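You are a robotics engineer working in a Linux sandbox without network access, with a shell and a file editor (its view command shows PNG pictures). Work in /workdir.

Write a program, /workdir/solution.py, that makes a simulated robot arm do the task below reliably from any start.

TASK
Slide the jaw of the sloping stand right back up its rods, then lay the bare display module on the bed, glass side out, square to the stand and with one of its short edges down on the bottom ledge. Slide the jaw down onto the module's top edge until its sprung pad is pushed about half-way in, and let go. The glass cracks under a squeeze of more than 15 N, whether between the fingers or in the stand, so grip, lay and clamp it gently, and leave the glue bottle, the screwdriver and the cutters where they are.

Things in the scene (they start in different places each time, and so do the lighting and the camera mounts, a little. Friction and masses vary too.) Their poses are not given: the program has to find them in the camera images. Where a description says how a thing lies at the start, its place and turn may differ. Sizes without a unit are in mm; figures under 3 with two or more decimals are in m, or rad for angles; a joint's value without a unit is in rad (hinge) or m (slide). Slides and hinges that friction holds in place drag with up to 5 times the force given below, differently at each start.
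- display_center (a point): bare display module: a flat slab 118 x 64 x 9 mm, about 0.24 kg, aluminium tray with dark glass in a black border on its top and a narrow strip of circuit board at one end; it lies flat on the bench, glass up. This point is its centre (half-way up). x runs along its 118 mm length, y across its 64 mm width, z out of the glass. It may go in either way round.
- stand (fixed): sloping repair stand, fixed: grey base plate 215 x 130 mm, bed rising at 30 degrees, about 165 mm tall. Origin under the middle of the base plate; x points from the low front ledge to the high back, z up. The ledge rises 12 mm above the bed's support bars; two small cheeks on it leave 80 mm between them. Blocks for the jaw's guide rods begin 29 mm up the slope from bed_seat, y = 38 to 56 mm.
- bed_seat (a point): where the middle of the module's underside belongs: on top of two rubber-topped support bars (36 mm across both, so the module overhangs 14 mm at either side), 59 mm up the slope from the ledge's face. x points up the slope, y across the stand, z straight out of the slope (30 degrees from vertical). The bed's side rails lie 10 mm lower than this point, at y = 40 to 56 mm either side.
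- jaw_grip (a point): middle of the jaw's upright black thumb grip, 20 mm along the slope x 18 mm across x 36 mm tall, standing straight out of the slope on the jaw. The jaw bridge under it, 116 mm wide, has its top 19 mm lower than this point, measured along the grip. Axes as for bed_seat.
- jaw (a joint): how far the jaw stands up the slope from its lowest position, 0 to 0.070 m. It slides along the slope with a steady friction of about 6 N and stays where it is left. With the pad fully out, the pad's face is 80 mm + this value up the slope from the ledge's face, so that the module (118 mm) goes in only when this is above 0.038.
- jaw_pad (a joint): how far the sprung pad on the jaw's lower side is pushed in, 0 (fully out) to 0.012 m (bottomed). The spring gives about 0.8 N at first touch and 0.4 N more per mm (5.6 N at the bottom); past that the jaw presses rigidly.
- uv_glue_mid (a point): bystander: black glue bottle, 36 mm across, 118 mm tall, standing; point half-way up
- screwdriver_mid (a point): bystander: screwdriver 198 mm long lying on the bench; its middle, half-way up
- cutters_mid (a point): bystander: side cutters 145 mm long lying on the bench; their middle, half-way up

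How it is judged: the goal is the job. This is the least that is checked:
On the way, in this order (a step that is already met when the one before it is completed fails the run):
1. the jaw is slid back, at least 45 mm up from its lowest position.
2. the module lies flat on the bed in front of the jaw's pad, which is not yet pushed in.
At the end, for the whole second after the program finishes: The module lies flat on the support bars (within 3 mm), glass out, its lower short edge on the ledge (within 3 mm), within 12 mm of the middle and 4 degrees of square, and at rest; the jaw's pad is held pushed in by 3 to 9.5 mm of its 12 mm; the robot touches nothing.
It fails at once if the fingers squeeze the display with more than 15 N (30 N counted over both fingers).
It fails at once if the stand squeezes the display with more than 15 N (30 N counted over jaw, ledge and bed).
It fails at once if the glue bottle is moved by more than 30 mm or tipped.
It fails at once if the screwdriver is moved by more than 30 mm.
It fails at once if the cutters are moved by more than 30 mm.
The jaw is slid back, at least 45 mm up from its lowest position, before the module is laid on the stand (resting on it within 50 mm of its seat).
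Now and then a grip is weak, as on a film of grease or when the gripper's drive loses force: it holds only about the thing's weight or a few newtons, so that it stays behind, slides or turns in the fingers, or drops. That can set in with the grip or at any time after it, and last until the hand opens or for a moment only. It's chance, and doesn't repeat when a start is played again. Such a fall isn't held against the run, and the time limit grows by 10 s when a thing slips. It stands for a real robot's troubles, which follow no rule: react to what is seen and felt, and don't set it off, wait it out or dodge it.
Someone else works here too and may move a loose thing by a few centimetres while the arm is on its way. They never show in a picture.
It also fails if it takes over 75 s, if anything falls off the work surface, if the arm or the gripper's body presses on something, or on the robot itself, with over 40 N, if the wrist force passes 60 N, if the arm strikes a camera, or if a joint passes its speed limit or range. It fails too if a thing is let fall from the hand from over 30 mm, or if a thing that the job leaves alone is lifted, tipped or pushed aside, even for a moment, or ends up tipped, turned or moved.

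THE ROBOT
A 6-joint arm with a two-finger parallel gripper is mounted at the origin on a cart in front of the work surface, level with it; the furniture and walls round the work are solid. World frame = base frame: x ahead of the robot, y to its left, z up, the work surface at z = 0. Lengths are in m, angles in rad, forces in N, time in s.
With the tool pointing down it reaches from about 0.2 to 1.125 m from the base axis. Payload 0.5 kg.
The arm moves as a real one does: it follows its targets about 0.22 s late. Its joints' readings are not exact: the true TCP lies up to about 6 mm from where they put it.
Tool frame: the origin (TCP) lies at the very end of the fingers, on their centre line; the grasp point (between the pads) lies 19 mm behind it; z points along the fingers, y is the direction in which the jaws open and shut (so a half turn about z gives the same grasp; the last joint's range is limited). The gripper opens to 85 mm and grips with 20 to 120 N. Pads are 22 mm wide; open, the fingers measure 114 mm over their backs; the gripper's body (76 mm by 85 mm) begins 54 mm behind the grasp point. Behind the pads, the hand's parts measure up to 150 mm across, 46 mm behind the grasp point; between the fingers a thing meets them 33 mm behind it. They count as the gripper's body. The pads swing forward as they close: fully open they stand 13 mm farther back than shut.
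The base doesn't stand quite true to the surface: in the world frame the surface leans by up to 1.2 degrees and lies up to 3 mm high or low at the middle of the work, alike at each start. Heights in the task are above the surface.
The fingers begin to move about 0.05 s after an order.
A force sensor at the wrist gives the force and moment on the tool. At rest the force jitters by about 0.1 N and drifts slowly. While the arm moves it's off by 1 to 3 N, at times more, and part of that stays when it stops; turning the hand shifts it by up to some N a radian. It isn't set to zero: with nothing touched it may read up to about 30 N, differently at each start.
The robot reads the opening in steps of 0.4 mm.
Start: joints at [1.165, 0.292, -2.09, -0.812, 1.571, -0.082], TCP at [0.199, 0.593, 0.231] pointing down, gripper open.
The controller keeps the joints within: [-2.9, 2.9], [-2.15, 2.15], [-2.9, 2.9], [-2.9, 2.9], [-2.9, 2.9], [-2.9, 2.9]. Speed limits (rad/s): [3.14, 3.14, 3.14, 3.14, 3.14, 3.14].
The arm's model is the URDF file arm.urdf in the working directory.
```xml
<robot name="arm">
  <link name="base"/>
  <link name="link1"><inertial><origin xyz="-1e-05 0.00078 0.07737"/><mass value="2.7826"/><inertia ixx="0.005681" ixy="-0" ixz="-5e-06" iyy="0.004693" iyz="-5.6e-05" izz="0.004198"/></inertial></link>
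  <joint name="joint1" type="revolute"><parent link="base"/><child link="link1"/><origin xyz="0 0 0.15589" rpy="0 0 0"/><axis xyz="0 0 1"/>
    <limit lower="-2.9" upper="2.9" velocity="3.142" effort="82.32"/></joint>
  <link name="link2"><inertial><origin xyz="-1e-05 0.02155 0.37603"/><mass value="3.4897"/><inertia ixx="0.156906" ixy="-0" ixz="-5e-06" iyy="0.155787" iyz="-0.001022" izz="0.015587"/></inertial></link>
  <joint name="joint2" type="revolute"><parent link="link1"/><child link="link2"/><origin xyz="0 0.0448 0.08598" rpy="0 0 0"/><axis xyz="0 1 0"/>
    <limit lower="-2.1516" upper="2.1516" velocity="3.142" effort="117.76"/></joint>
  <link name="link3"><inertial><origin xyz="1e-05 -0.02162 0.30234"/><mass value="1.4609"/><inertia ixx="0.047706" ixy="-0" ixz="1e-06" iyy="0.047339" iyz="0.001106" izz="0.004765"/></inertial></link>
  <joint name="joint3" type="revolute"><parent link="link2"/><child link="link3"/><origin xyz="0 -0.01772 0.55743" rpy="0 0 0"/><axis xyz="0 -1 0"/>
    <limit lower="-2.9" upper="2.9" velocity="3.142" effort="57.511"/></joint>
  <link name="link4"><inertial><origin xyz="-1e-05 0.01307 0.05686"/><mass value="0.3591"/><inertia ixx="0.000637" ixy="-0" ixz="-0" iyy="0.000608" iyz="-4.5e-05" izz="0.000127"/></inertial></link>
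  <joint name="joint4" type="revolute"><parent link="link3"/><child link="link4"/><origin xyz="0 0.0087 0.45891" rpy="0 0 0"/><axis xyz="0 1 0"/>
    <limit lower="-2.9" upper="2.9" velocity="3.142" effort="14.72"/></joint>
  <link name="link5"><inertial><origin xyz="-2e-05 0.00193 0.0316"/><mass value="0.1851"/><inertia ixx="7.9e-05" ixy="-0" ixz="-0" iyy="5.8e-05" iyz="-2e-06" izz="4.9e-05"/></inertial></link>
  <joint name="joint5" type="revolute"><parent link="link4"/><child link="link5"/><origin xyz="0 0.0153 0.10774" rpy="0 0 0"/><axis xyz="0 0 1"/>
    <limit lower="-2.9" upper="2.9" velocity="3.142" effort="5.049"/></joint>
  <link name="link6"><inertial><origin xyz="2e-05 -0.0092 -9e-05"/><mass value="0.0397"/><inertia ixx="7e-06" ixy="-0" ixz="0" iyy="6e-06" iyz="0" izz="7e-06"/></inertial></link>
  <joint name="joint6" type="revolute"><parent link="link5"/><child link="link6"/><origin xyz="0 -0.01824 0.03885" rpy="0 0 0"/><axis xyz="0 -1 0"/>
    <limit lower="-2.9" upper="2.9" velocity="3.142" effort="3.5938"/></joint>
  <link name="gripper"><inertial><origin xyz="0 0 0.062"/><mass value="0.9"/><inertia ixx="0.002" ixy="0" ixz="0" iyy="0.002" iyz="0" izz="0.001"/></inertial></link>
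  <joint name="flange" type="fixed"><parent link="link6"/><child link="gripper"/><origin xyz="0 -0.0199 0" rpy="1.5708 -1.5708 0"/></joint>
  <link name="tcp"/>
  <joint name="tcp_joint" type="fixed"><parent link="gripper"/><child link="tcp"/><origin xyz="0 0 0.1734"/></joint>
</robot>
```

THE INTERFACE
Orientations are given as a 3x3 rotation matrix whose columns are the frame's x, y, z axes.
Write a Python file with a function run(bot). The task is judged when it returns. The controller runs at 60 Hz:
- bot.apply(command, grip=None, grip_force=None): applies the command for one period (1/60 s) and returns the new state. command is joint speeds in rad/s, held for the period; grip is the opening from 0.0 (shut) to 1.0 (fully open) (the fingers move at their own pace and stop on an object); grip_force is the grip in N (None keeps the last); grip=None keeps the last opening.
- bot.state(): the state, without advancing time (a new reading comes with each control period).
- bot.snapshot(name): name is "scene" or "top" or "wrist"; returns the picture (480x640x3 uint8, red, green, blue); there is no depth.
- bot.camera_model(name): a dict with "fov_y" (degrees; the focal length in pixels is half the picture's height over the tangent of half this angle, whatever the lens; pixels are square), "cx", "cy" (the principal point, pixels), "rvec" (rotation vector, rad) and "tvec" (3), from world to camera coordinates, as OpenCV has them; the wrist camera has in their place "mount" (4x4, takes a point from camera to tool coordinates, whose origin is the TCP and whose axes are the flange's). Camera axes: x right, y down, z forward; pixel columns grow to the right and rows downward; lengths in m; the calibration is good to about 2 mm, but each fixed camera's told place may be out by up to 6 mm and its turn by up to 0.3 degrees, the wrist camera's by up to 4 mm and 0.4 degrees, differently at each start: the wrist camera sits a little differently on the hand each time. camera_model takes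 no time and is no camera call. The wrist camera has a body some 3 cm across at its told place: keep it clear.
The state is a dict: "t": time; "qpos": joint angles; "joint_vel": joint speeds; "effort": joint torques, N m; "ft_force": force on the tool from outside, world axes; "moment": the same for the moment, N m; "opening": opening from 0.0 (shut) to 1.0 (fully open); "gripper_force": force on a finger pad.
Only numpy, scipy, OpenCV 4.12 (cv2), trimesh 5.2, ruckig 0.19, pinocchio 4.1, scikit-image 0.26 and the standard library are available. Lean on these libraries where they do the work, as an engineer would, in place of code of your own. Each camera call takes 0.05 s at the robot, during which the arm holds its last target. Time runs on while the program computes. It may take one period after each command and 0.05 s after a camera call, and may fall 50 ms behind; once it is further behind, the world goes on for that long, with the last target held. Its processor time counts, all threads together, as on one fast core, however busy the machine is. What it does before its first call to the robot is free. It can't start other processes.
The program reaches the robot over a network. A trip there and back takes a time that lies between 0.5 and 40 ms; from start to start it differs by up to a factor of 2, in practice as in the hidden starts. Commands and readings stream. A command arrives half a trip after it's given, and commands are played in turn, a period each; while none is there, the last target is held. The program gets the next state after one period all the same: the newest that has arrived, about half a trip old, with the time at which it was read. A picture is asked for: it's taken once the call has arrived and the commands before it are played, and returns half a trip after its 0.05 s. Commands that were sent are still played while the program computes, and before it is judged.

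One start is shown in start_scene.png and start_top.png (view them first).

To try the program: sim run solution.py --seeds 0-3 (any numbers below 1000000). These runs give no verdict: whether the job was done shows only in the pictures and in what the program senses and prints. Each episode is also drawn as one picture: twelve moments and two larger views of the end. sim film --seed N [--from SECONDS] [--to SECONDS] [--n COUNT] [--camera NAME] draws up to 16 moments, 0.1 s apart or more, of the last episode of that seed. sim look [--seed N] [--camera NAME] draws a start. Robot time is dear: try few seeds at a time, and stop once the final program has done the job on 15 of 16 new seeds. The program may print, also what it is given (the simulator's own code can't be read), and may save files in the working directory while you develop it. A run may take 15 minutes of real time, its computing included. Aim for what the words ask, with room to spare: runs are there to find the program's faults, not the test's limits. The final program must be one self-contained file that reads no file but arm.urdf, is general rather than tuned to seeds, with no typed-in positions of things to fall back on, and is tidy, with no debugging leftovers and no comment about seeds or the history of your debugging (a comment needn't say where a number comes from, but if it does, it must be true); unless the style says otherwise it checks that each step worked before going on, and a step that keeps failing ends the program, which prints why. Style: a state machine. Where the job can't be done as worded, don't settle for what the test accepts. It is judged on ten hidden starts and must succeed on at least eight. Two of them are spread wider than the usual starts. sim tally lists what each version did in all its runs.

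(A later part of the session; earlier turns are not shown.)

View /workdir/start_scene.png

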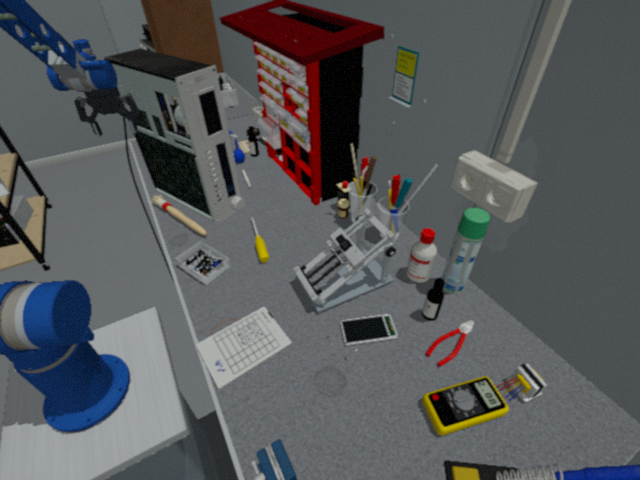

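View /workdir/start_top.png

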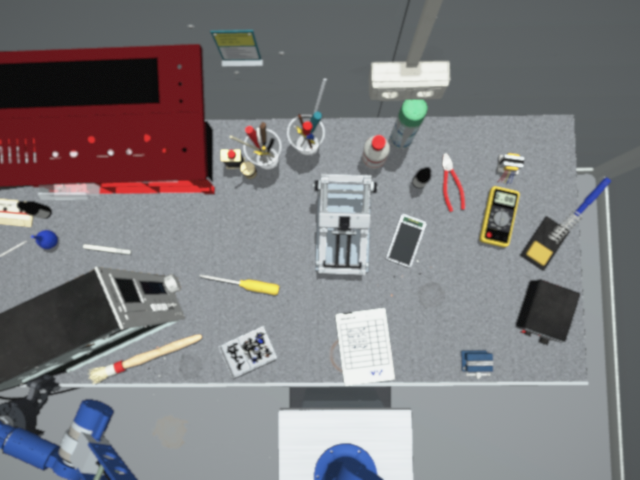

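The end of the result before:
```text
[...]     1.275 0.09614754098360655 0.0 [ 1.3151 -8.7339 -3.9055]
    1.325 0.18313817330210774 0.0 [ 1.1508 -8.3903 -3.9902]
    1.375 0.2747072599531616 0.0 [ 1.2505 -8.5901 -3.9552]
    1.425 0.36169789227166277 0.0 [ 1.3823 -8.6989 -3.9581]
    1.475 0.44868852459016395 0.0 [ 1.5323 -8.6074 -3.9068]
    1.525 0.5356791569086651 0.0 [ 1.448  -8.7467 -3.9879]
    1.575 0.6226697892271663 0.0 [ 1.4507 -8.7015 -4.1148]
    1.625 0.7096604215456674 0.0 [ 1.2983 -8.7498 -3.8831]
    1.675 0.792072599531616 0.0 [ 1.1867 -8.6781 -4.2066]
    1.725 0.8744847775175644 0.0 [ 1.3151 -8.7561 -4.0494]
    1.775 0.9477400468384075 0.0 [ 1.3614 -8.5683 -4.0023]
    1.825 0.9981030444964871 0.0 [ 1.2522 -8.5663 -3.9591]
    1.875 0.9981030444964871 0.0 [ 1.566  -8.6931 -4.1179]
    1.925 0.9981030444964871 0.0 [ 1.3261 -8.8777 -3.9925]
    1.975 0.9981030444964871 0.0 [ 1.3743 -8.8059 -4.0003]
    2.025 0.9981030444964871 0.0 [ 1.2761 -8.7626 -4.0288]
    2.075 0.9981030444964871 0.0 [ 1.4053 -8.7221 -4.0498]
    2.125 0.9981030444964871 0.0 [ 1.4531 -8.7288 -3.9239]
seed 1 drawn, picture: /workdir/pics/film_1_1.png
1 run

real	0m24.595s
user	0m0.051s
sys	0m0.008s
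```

```bash
cd /workdir; cat > dev/g.py <<'E'
import numpy as np,cv2,pickle
np.set_printoptions(precision=4,suppress=True)
d=pickle.load(open('data/p0.pkl','rb'))
def cam(m):
    f=240/np.tan(np.radians(m['fov_y']/2));R=cv2.Rodrigues(m['rvec'])[0];return f,R,-R.T@m['tvec']
def ray(n,u,v):
    m=d[n][0];f,R,C=cam(m);return C,R.T@np.array([(u-m['cx'])/f,(v-m['cy'])/f,1])
def bp(n,u,v,z=0):
    C,r=ray(n,u,v);return C+r*(z-C[2])/r[2]
for n in('top','scene'):print(n,cam(d[n][0])[2]);cv2.imwrite(f'data/{n}.png',cv2.resize(d[n][1][...,::-1],None,fx=2.5,fy=2.5,interpolation=cv2.INTER_CUBIC))
for p in [(300,380),(570,376),(560,113),(325,258),(388,227),(395,185),(535,310),(465,358),(400,135),(365,155),(295,135),(200,188)]:print(p,bp('top',*p))
E
python dev/g.py
```

View /workdir/data/scene.png

View /workdir/data/top.png

```text
top [0.4365 0.075  1.4108]
scene [ 0.254  -0.4879  0.6669]
(300, 380) [0.2124 0.0923 0.    ]
(570, 376) [ 0.2074 -0.5642  0.    ]
(560, 113) [ 0.8602 -0.5737  0.    ]
(325, 258) [0.5056 0.0259 0.    ]
(388, 227) [ 0.5793 -0.1311  0.    ]
(395, 185) [ 0.6837 -0.1516  0.    ]
(535, 310) [ 0.3686 -0.4863  0.    ]
(465, 358) [ 0.2561 -0.3094  0.    ]
(400, 135) [ 0.8097 -0.1679  0.    ]
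(365, 155) [ 0.7603 -0.079   0.    ]
(295, 135) [0.8135 0.0943 0.    ]
(200, 188) [0.684  0.3306 0.    ]
```

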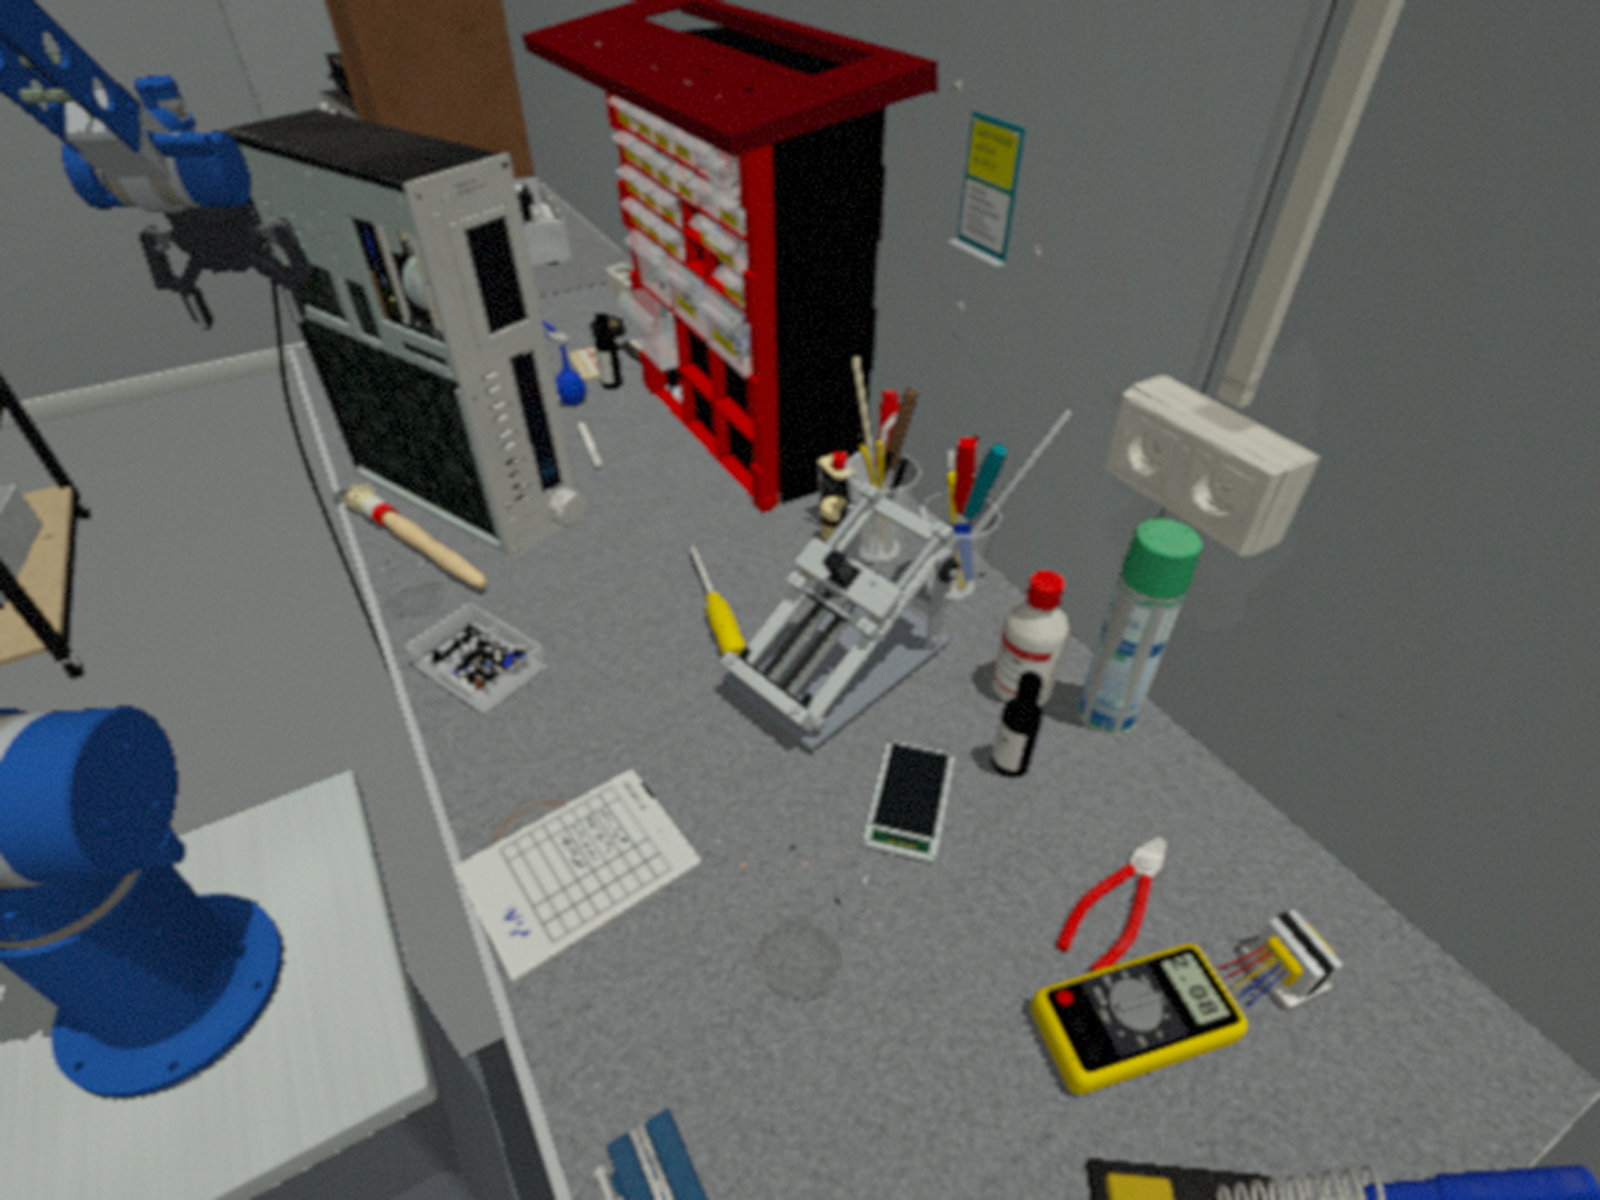

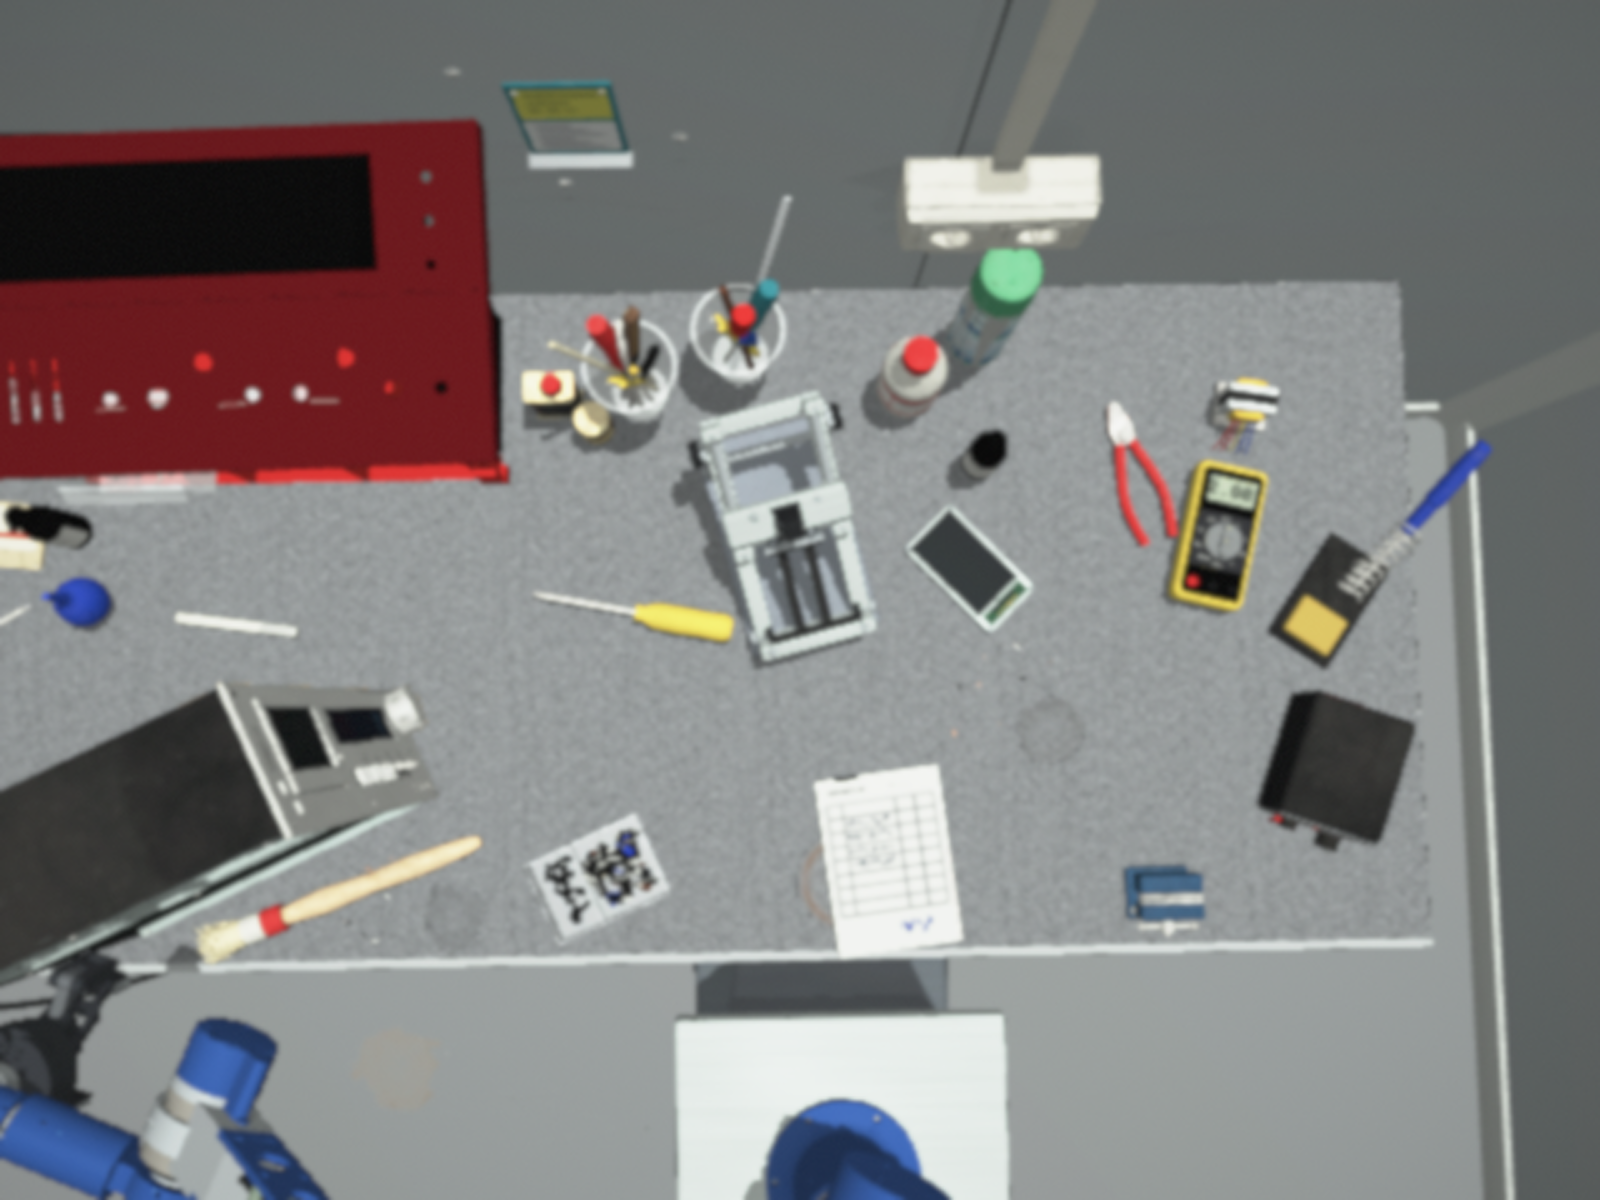

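```bash
cd /workdir; cat > dev/lib0.py <<'E'
import numpy as np, pickle, cv2, pinocchio as pin
from scipy.spatial.transform import Rotation as Rot
np.set_printoptions(precision=4,suppress=True,linewidth=200)
M=pin.buildModelFromUrdf('arm.urdf');D=M.createData();F=M.getFrameId('tcp');DT=1/60
def fk(q):
    pin.framesForwardKinematics(M,D,q);return D.oMf[F].homogeneous.copy()
def ik(T,q):
    q=q.copy()
    for i in range(100):
        C=fk(q);e=np.r_[T[:3,3]-C[:3,3],pin.log3(T[:3,:3]@C[:3,:3].T)]
        if np.abs(e).max()<1e-6:break
        J=pin.computeFrameJacobian(M,D,q,F,pin.LOCAL_WORLD_ALIGNED)
        d=J.T@np.linalg.solve(J@J.T+1e-6*np.eye(6),e);q+=d*min(1,.3/np.abs(d).max())
    return q
def pose(p,yaw=0,tilt=0):
    T=np.eye(4);T[:3,:3]=Rot.from_euler('ZY',[yaw,-tilt]).as_matrix()@np.diag([1,-1,-1]);T[:3,3]=p;return T
class Arm:
    def __init__(s,bot):
        s.bot=bot;s.s=bot.state();s.q=s.s['qpos'].copy();s.log=[];s.shots=[];s.g=1.
    def step(s,q=None):
        v=np.zeros(6) if q is None else (q-s.q)/DT
        s.s=s.bot.apply(v,grip=s.g,grip_force=20);s.q=s.q+v*DT;s.log.append(dict(s.s,qt=s.q.copy(),g=s.g))
    def wait(s,t):
        for i in range(int(t*60)):s.step()
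    def mj(s,q,t):
        q0=s.q.copy();n=int(t*60)
        for i in range(1,n+1):
            u=i/n;s.step(q0+(q-q0)*(10*u**3-15*u**4+6*u**5))
    def ml(s,T,t):
        T0=fk(s.q);w=pin.log3(T[:3,:3]@T0[:3,:3].T);n=int(t*60)
        for i in range(1,n+1):
            u=i/n;u=10*u**3-15*u**4+6*u**5;X=np.eye(4);X[:3,:3]=pin.exp3(w*u)@T0[:3,:3];X[:3,3]=T0[:3,3]+u*(T[:3,3]-T0[:3,3]);s.step(ik(X,s.q))
    def shot(s,n='wrist'):
        im=s.bot.snapshot(n);s.step();s.shots.append(dict(n=n,im=im,m=s.bot.camera_model(n),q=s.s['qpos'],T=fk(s.s['qpos']),t=s.s['t']))
    def save(s,f):pickle.dump((s.log,s.shots),open(f,'wb'))
E
cat dev/lib0.py > dev/p1.py; cat >> dev/p1.py <<'E'
def run(bot):
    a=Arm(bot);a.shot('top');a.shot('scene');T=fk(a.q);print(T)
    T[:3,3]=[.13,.36,.33];a.ml(T,1.5)
    a.mj(ik(pose([.40,0,.33]),np.array([0,0,-2,-1,1.57,0])),2);print(a.q)
    y=.25;c=np.array([.585,.045,.085])
    def view(yaw,tilt,d,c=c):
        T=pose(c,yaw,tilt);T[:3,3]-=T[:3,2]*d;a.ml(T,1.5);a.wait(.7);a.shot();print(a.q,a.s['qpos']-a.q)
    view(y,np.radians(30),.2);view(y,np.radians(30),.12);view(y,np.radians(30),.07);view(y,np.radians(45),.12);view(y,0,.2);view(y+.7,.5,.15);view(y-.7,.5,.15)
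    view(0,0,.2,np.array([.56,-.131,0.05]));view(.8,0,.15,np.array([.57,-.135,0]))
    a.save('data/p1.pkl')
E
time sim run dev/p1.py --seeds 1; python -c "
import pickle,cv2,numpy as np
l,s=pickle.load(open('data/p1.pkl','rb'))
im=[x['im'][...,::-1] for x in s[2:]]
cv2.imwrite('m.png',np.vstack([np.hstack(im[i:i+3]) for i in (0,3,6)]))"
```

View /workdir/m.png

```text
seed 1: ran (25.36 s)
  peaks (forces smoothed over 0.04 s; joint_speed as a share of its limit): {'wrist_N': 0.75, 'joint_speed': 0.72}
  printed:
    [[ 0.3182  0.948  -0.001   0.1985]
     [ 0.948  -0.3182 -0.0023  0.5918]
     [-0.0025 -0.0002 -1.      0.2302]
     [ 0.      0.      0.      1.    ]]
    [-0.128  -0.2563 -2.3763 -0.5492  1.5708 -0.1281]
    [-0.1482  0.1306 -2.6073 -1.6561  1.7659 -0.3493] [ 0.     -0.001   0.0014 -0.0005 -0.0001  0.0001]
    [-0.1113  0.4005 -2.5769 -1.9018  1.7484 -0.3162] [ 0.     -0.0009  0.0012 -0.0005  0.     -0.    ]
    [-0.0914  0.5504 -2.5356 -2.0135  1.739  -0.2985] [ 0.     -0.0008  0.0013 -0.0005  0.     -0.    ]
    [-0.1794  0.7106 -2.6902 -2.5679  1.8696 -0.3132] [-0.0001 -0.0009  0.0013 -0.0005 -0.      0.0001]
    [-0.0104  0.157  -2.1146 -0.7008  1.5708 -0.2604] [ 0.0002 -0.0009  0.0009 -0.0007  0.0001 -0.0002]
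    [-0.2994  0.24   -2.4165 -1.2566  2.043  -1.2082] [-0.     -0.0007  0.0014 -0.0005 -0.0001  0.0001]
    [ 0.1587  0.2894 -2.5199 -1.6598  1.2931  0.549 ] [ 0.     -0.0009  0.001  -0.0009  0.0002 -0.0001]
    [-0.3187  0.1896 -2.1767 -0.7955  1.5708 -0.3187] [ 0.     -0.0006  0.0012 -0.0006 -0.      0.    ]
    [-0.3199  0.382  -2.2367 -1.0479  1.5708 -1.1199] [-0.     -0.0009  0.0014 -0.0004 -0.     -0.    ]
seed 1 drawn, picture: /workdir/pics/film_2_1.png
1 run

real	0m52.906s
user	0m0.042s
sys	0m0.004s
```

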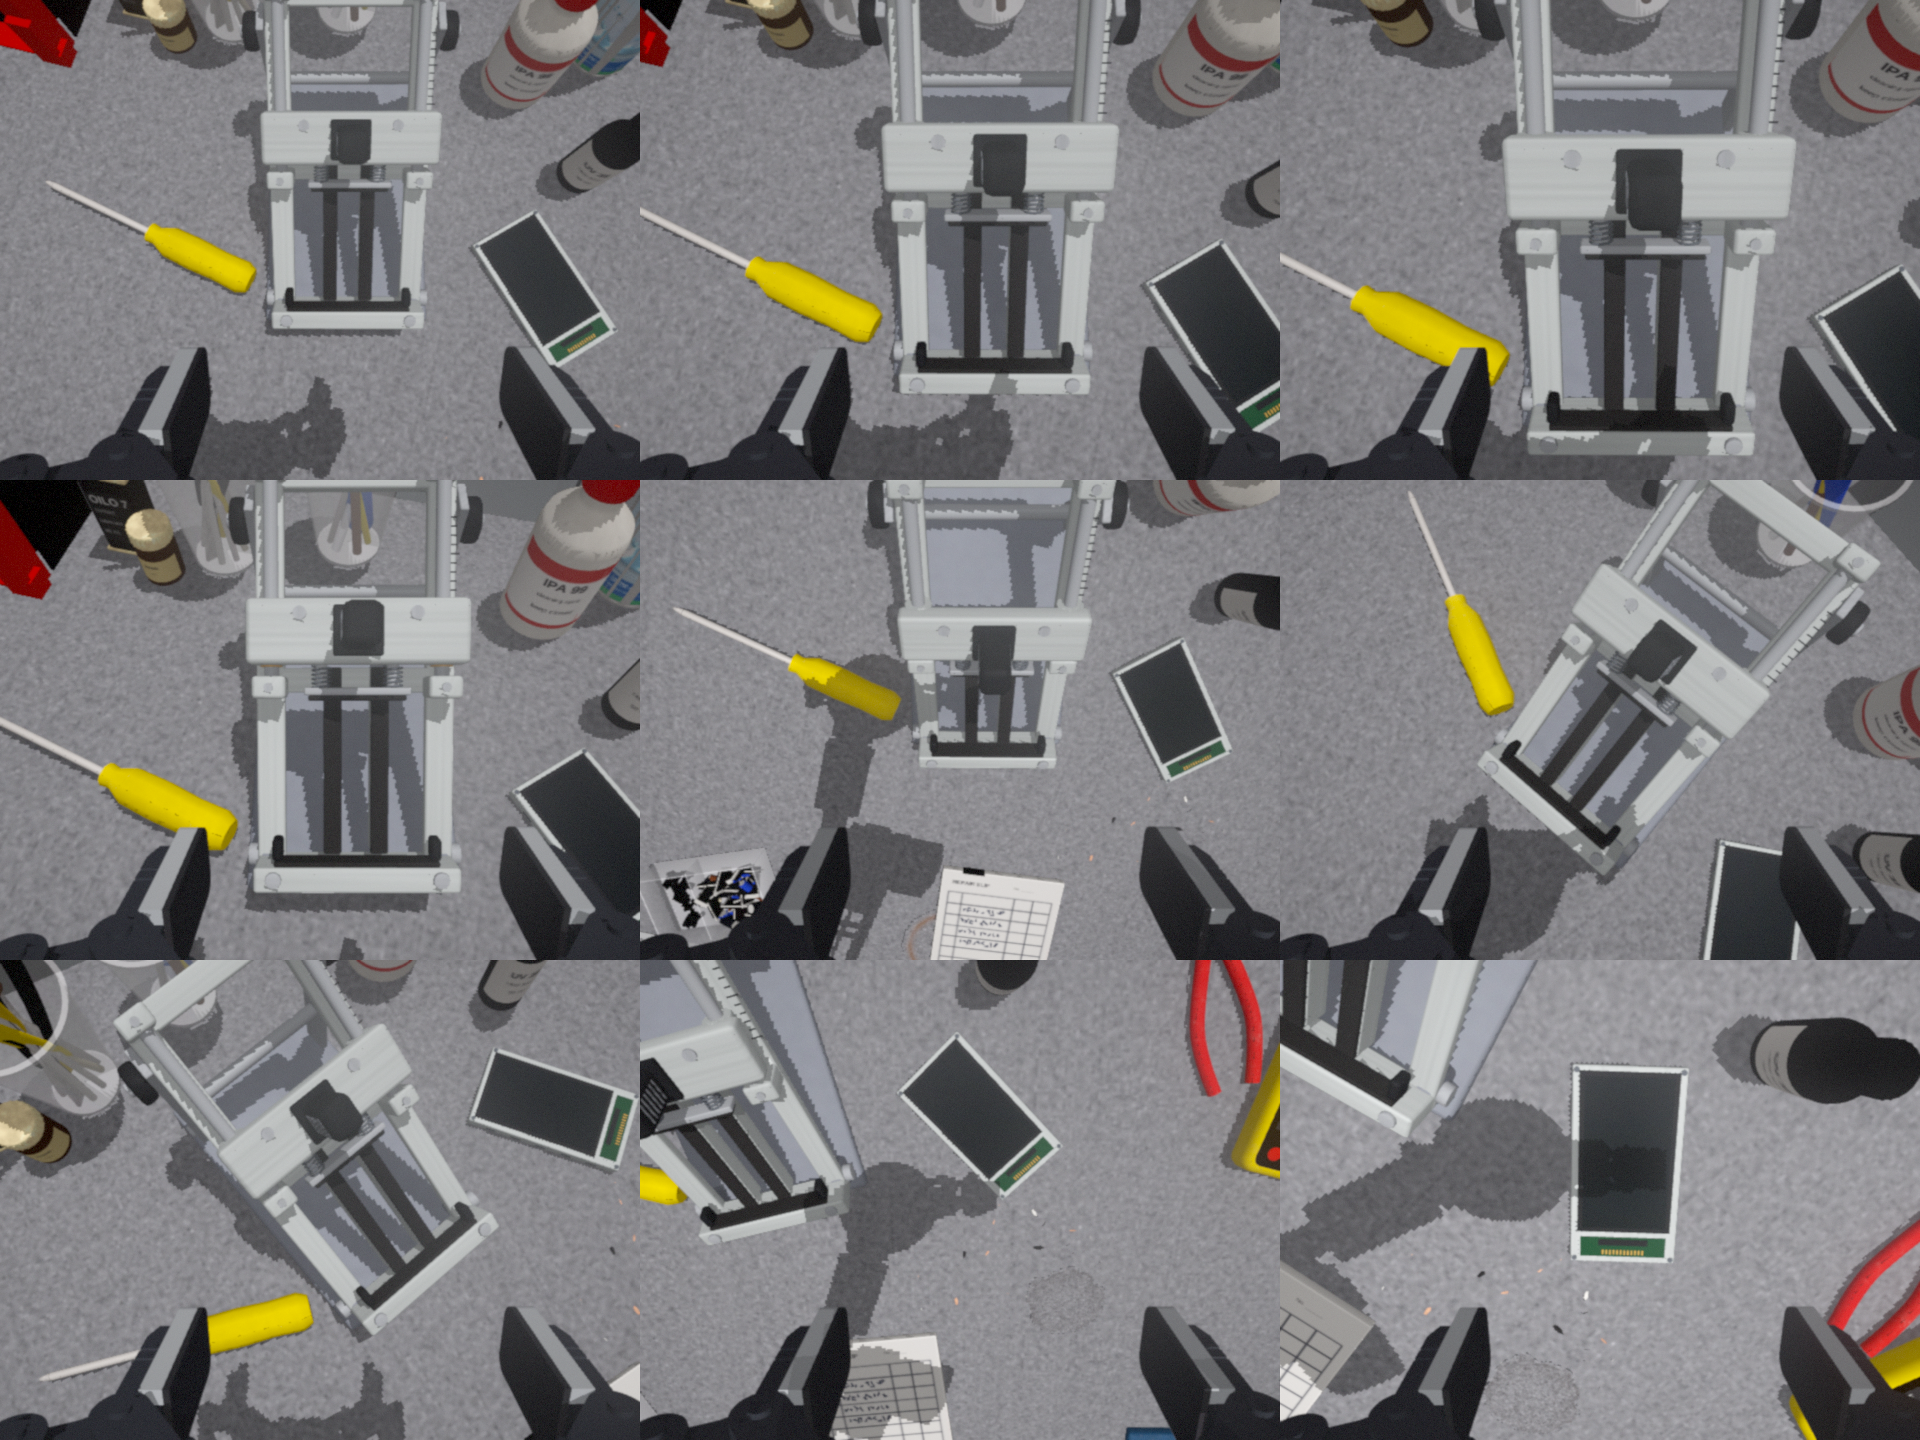

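```bash
cd /workdir; python -c "
import pickle,cv2,numpy as np
l,s=pickle.load(open('data/p1.pkl','rb'))
def big(i,x0,y0,x1,y1,k,f):
    im=s[i]['im'][y0:y1,x0:x1,::-1];im=(255*(im/255)**.7).astype(np.uint8);cv2.imwrite(f,cv2.resize(im,None,fx=k,fy=k,interpolation=cv2.INTER_CUBIC))
big(4,200,110,540,470,4,'a.png');big(7,180,0,600,420,3,'b.png');big(10,260,80,440,320,5,'c.png');big(9,0,40,240,300,5,'d.png')"
```

View /workdir/a.png

View /workdir/b.png

View /workdir/c.png

View /workdir/d.png

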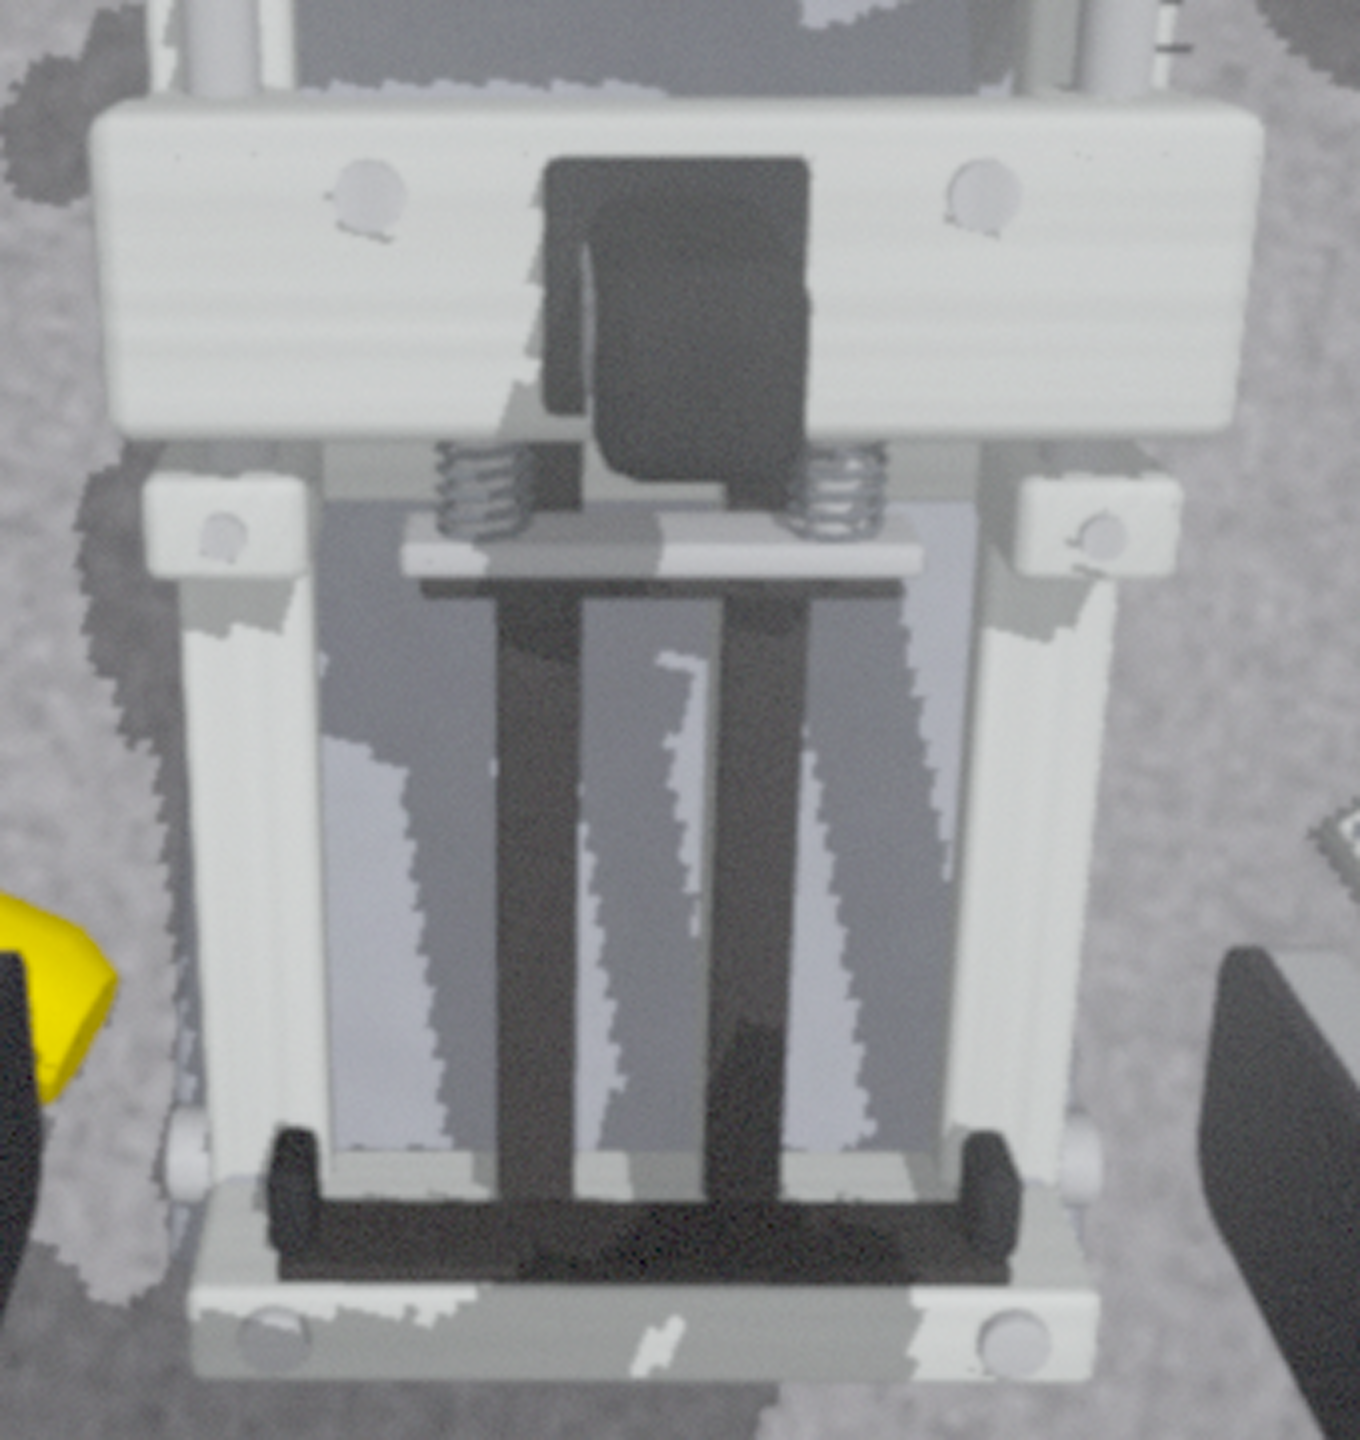

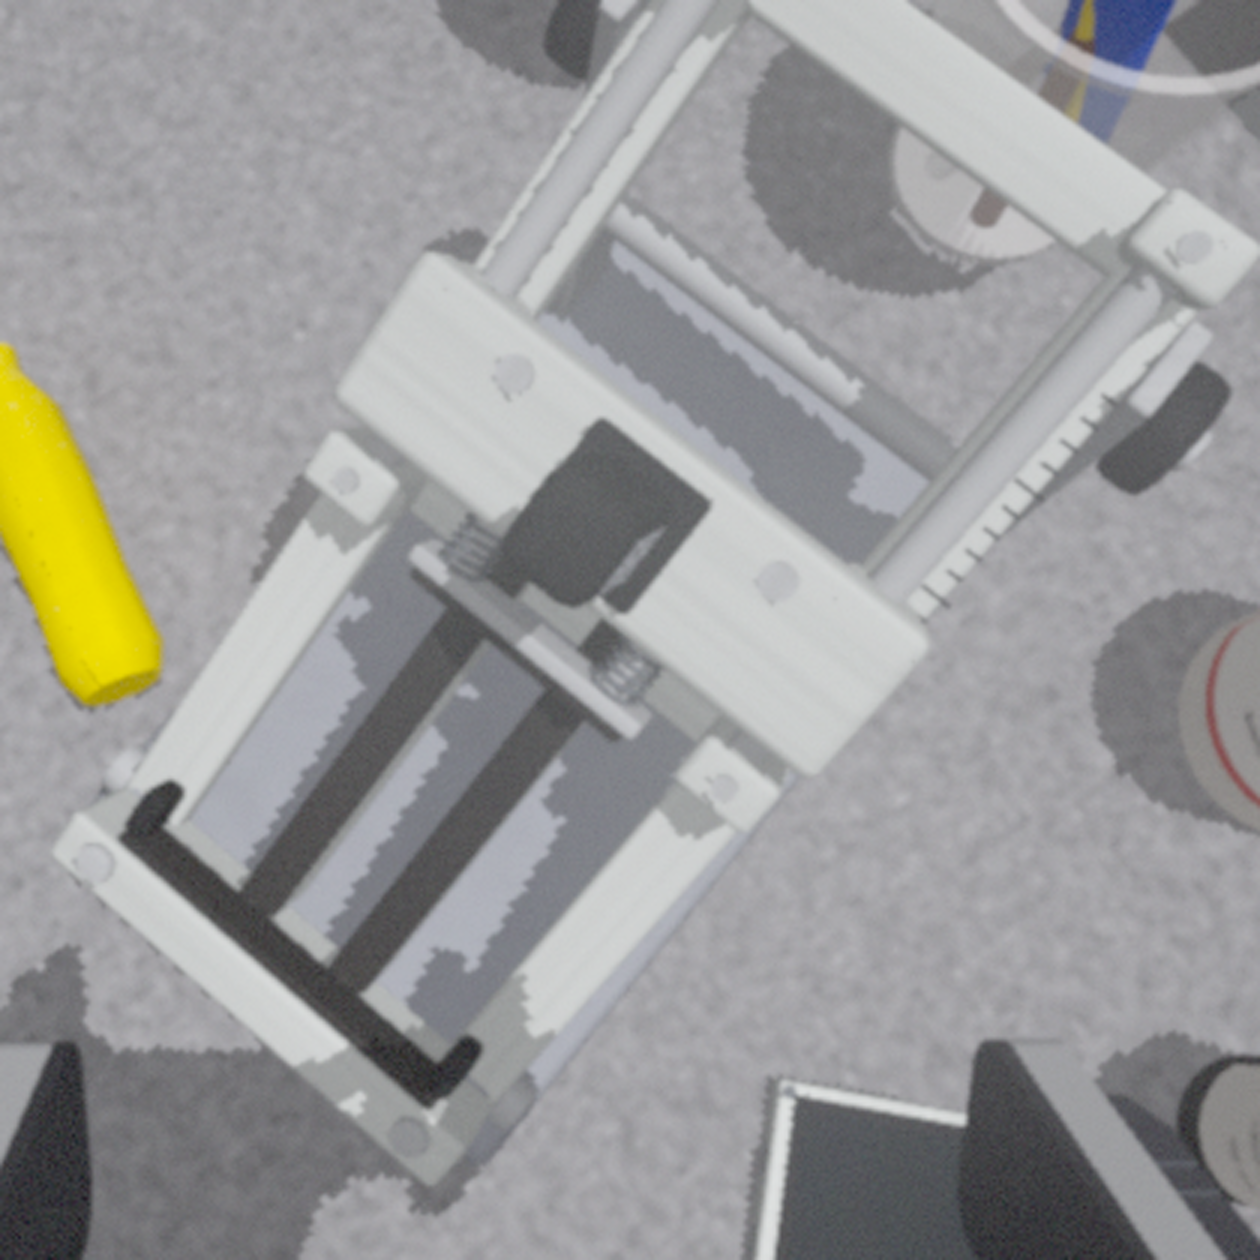

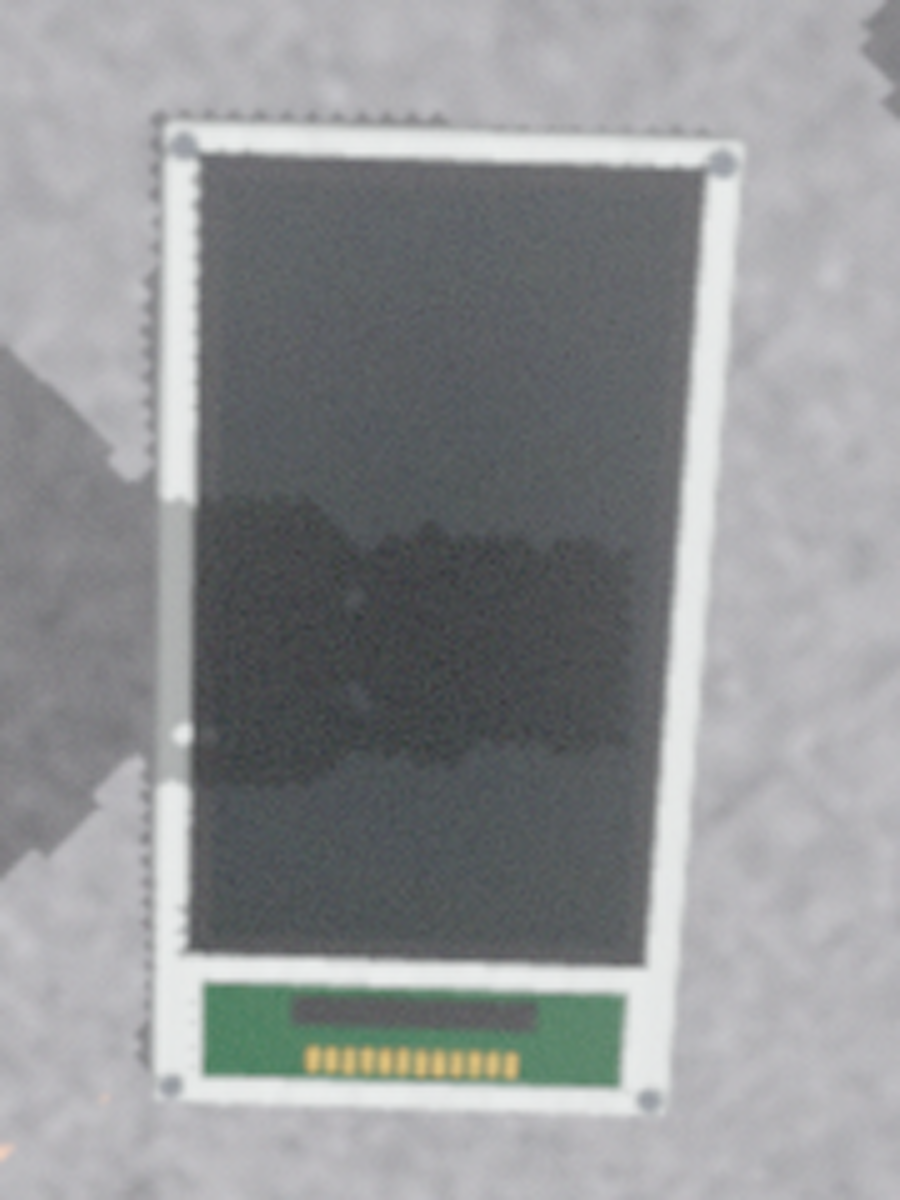

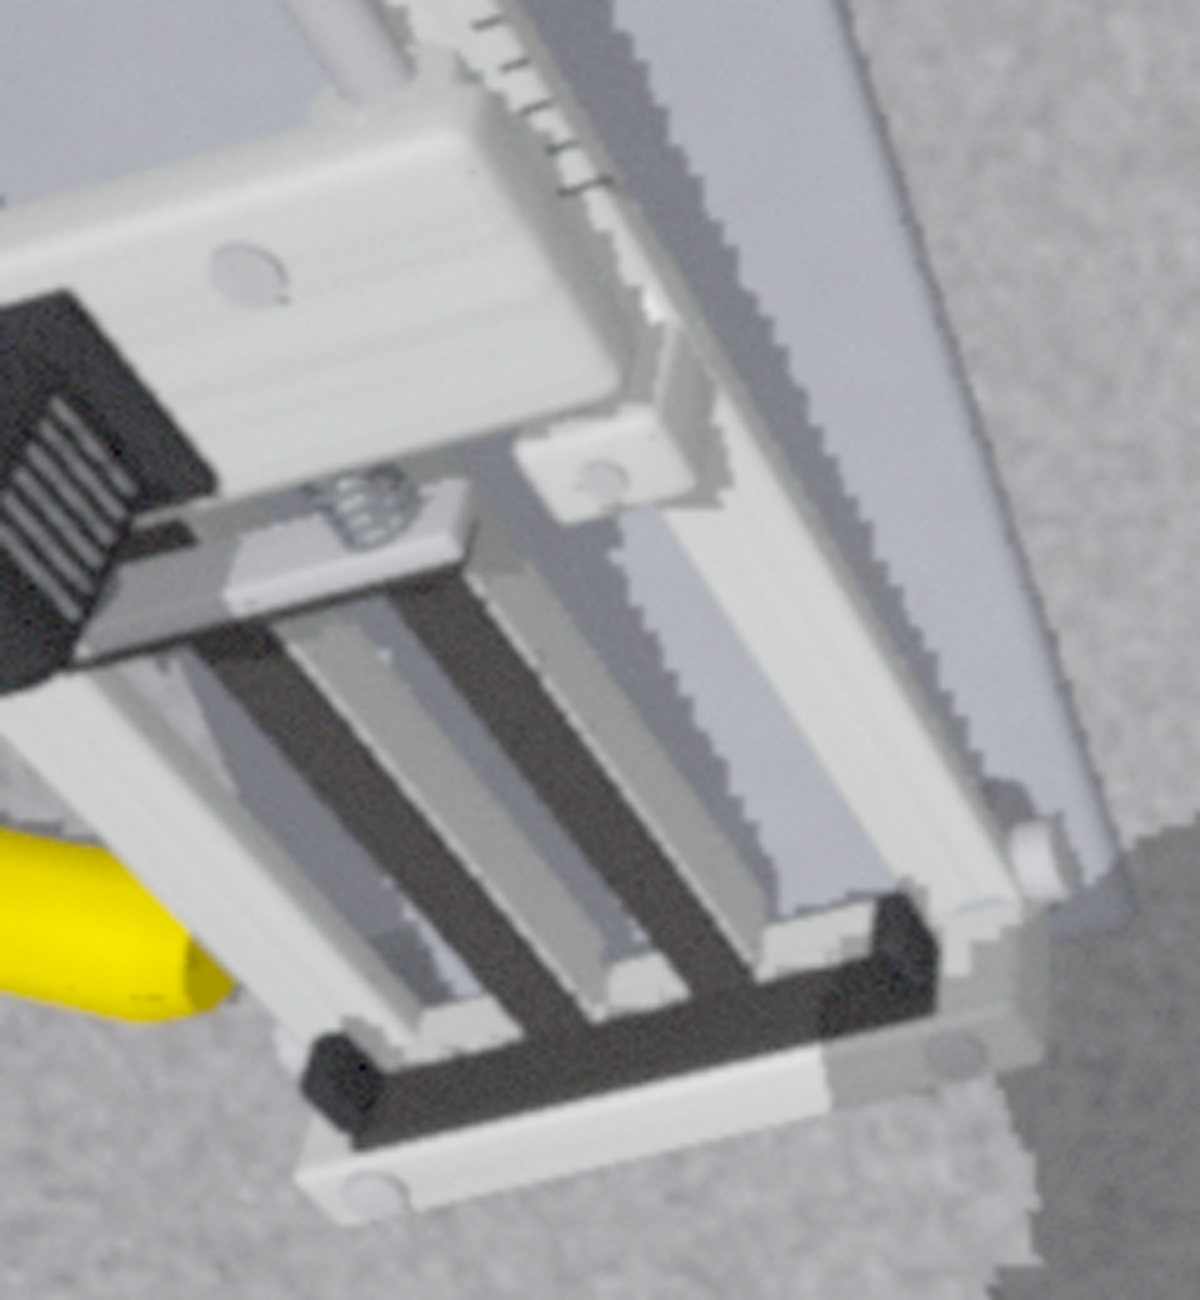

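```bash
cd /workdir; cat > dev/tri.py <<'E'
import sys;sys.path.insert(0,'dev')
from lib0 import *
l,s=pickle.load(open('data/p1.pkl','rb'))
V=dict(a=(4,200,110,4),b=(7,180,0,3),d=(9,0,40,5),c=(10,260,80,5))
def ray(v,X,Y):
    i,x0,y0,k=V[v];m=s[i]['m'];f=240/np.tan(np.radians(m['fov_y']/2));C=s[i]['T']@m['mount']
    u,w=x0+(X+.5)/k-.5,y0+(Y+.5)/k-.5;r=C[:3,:3]@[(u-m['cx'])/f,(w-m['cy'])/f,1];return C[:3,3],r/np.linalg.norm(r)
P=dict(bsL=dict(a=(370,195),b=(513,372)),bsR=dict(a=(985,195),b=(778,581),d=(247,273)),kL=dict(a=(224,537),b=(344,481)),kR=dict(a=(1104,538),b=(722,787),d=(603,480)),
lsL=dict(a=(274,1338),b=(94,863),d=(374,1195)),lsR=dict(a=(1014,1346),b=(408,1135),d=(955,1057)),gL=dict(a=(545,158),b=(602,418)),gR=dict(a=(808,160),b=(712,505),d=(68,290)),gfR=dict(b=(625,612),d=(218,490)),
rL=dict(a=(279,1280),b=(122,833),d=(355,1150)),rR=dict(a=(1009,1286),b=(432,1107),d=(935,1012)),
b1=dict(a=(498,1202),b=(240,890),d=(525,1035)),b2=dict(a=(575,1202),b=(273,917),d=(592,1022)),b3=dict(a=(705,1202),b=(328,967),d=(690,995)),b4=dict(a=(780,1202),b=(361,992),d=(755,982)),
pL=dict(a=(403,575),b=(410,560)),pR=dict(a=(922,575),b=(630,738),d=(462,555)),fR=dict(a=(1232,428),b=(812,772),d=(620,385)),BR=dict(a=(1262,118),b=(928,640),d=(470,120)),fL=dict(a=(112,428),b=(338,395)),BL=dict(a=(92,112),b=(428,255)),
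aL=dict(a=(195,1378),b=(52,852),d=(340,1225)),aR=dict(a=(1092,1382),b=(432,1188),d=(1042,1058)),cL=dict(a=(295,1128),b=(172,783),d=(335,1035)),cR=dict(a=(982,1130),b=(472,1038),d=(895,895)))
X={}
for n,o in P.items():
    R=[ray(v,*p) for v,p in o.items()];A=[np.eye(3)-np.outer(r,r) for c,r in R]
    x=np.linalg.solve(sum(A),sum(a@c for a,(c,r) in zip(A,R)));X[n]=x;print(n,x,[round(1e3*np.linalg.norm(a@(x-c)),1) for a,(c,r) in zip(A,R)])
y=X['kL']-X['kR']+X['lsL']-X['lsR']+X['fL']-X['fR'];yaw=np.arctan2(-y[0],y[1]);print(yaw,y)
R=Rot.from_euler('ZY',[yaw,-np.pi/6]).as_matrix();o=(X['b1']+X['b2']+X['b3']+X['b4'])/4;print(o)
for n in X:print(n,(R.T@(X[n]-o)*1e3).round(1))
for z in (.009,.005):
  Q=[]
  for p in [(163,122),(744,143),(666,1115),(153,1098),(201,154),(704,172),(645,966),(189,951),(204,981),(627,994),(621,1087),(204,1074)]:
    c,r=ray('c',*p);Q.append(c+r*(z-c[2])/r[2])
  Q=np.array(Q);c=Q[:4].mean(0);x=Q[0]+Q[1]-Q[2]-Q[3];x/=np.linalg.norm(x);print(c);print(((Q-c)@np.c_[x,np.cross([0,0,1],x)]*1e3).round(1).tolist())
E
python dev/tri.py
```

```text
bsL [0.6128 0.076  0.1264] [np.float64(1.3), np.float64(1.3)]
bsR [0.6297 0.0192 0.122 ] [np.float64(0.7), np.float64(1.8), np.float64(1.3)]
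kL [0.5825 0.087  0.0911] [np.float64(1.4), np.float64(1.4)]
kR [ 0.6054 -0.0045  0.0971] [np.float64(0.9), np.float64(1.9), np.float64(1.3)]
lsL [0.4951 0.0619 0.0468] [np.float64(0.9), np.float64(2.0), np.float64(1.3)]
lsR [ 0.5171 -0.0252  0.0486] [np.float64(0.6), np.float64(1.5), np.float64(1.2)]
gL [0.6217 0.0609 0.123 ] [np.float64(1.4), np.float64(1.4)]
gR [0.6282 0.0368 0.1237] [np.float64(0.8), np.float64(1.9), np.float64(1.3)]
gfR [0.6064 0.0319 0.1109] [np.float64(1.3), np.float64(1.3)]
rL [0.5029 0.0632 0.0482] [np.float64(0.2), np.float64(0.9), np.float64(1.1)]
rR [ 0.5242 -0.0232  0.0493] [np.float64(0.2), np.float64(1.2), np.float64(1.2)]
b1 [0.517  0.0393 0.04  ] [np.float64(0.4), np.float64(1.8), np.float64(1.8)]
b2 [0.5193 0.0298 0.0395] [np.float64(0.5), np.float64(1.4), np.float64(1.2)]
b3 [0.5235 0.014  0.0411] [np.float64(0.5), np.float64(2.0), np.float64(1.9)]
b4 [0.5258 0.0049 0.0408] [np.float64(0.6), np.float64(1.4), np.float64(1.3)]
pL [0.5842 0.0674 0.0866] [np.float64(1.2), np.float64(1.2)]
pR [0.5969 0.0132 0.0964] [np.float64(0.8), np.float64(1.7), np.float64(1.2)]
fR [ 0.6172 -0.012   0.1086] [np.float64(0.8), np.float64(1.5), np.float64(1.1)]
BR [ 0.6445 -0.0051  0.1217] [np.float64(0.9), np.float64(1.6), np.float64(1.1)]
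fL [0.5912 0.1019 0.0927] [np.float64(1.2), np.float64(1.2)]
BL [0.6144 0.1039 0.1247] [np.float64(1.9), np.float64(1.9)]
aL [0.4877 0.0704 0.0417] [np.float64(0.2), np.float64(1.7), np.float64(1.6)]
aR [ 0.5149 -0.0369  0.0438] [np.float64(0.4), np.float64(1.9), np.float64(1.7)]
cL [0.5185 0.0668 0.0416] [np.float64(1.4), np.float64(1.9), np.float64(0.8)]
cR [ 0.5402 -0.0174  0.0439] [np.float64(1.1), np.float64(1.8), np.float64(0.9)]
0.2378002706226197 [-0.0709  0.2927 -0.0237]
[0.5214 0.022  0.0403]
bsL [131.   30.9  23.8]
bsR [131.4 -28.2  18.4]
kL [90.1 48.8  6.6]
kR [ 93.7 -45.5  11.5]
lsL [-10.8  45.   13.7]
lsR [ -9.1 -44.9  14.8]
gL [133.7  14.2  18.2]
gR [134.5 -10.8  18.5]
gfR [108.9 -10.4  18.6]
rL [-3.3 44.4 11. ]
rR [ -2.4 -44.6  11.7]
b1 [-0.3 17.8 -0.2]
b2 [-0.6  8.1 -0.6]
b3 [ 0.5 -8.3  0.6]
b4 [  0.5 -17.7   0.3]
pL [85.2 29.3  4.2]
pR [ 89.7 -26.4  12.9]
fR [107.9 -55.6  16.6]
BR [138.7 -55.3  13.8]
fL [101.3  61.2   2. ]
BL [137.2  57.7  18.2]
aL [-17.8  55.   11.8]
aR [-15.8 -55.7  13.2]
cL [ 7.3 44.2 -2.7]
cR [  9.6 -42.7  -1.4]
[ 0.5755 -0.1329  0.009 ]
[[58.1, 31.3], [57.8, -31.3], [-58.2, -31.4], [-57.7, 31.4], [54.9, 27.2], [54.6, -27.2], [-38.5, -27.5], [-38.1, 27.3], [-42.0, 25.4], [-42.2, -25.6], [-54.6, -25.7], [-54.3, 25.3]]
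[ 0.5749 -0.1338  0.005 ]
[[58.9, 31.8], [58.6, -31.8], [-59.0, -31.9], [-58.5, 31.9], [55.7, 27.6], [55.4, -27.6], [-39.1, -27.8], [-38.7, 27.7], [-42.6, 25.8], [-42.8, -25.9], [-55.4, -26.0], [-55.0, 25.6]]
```

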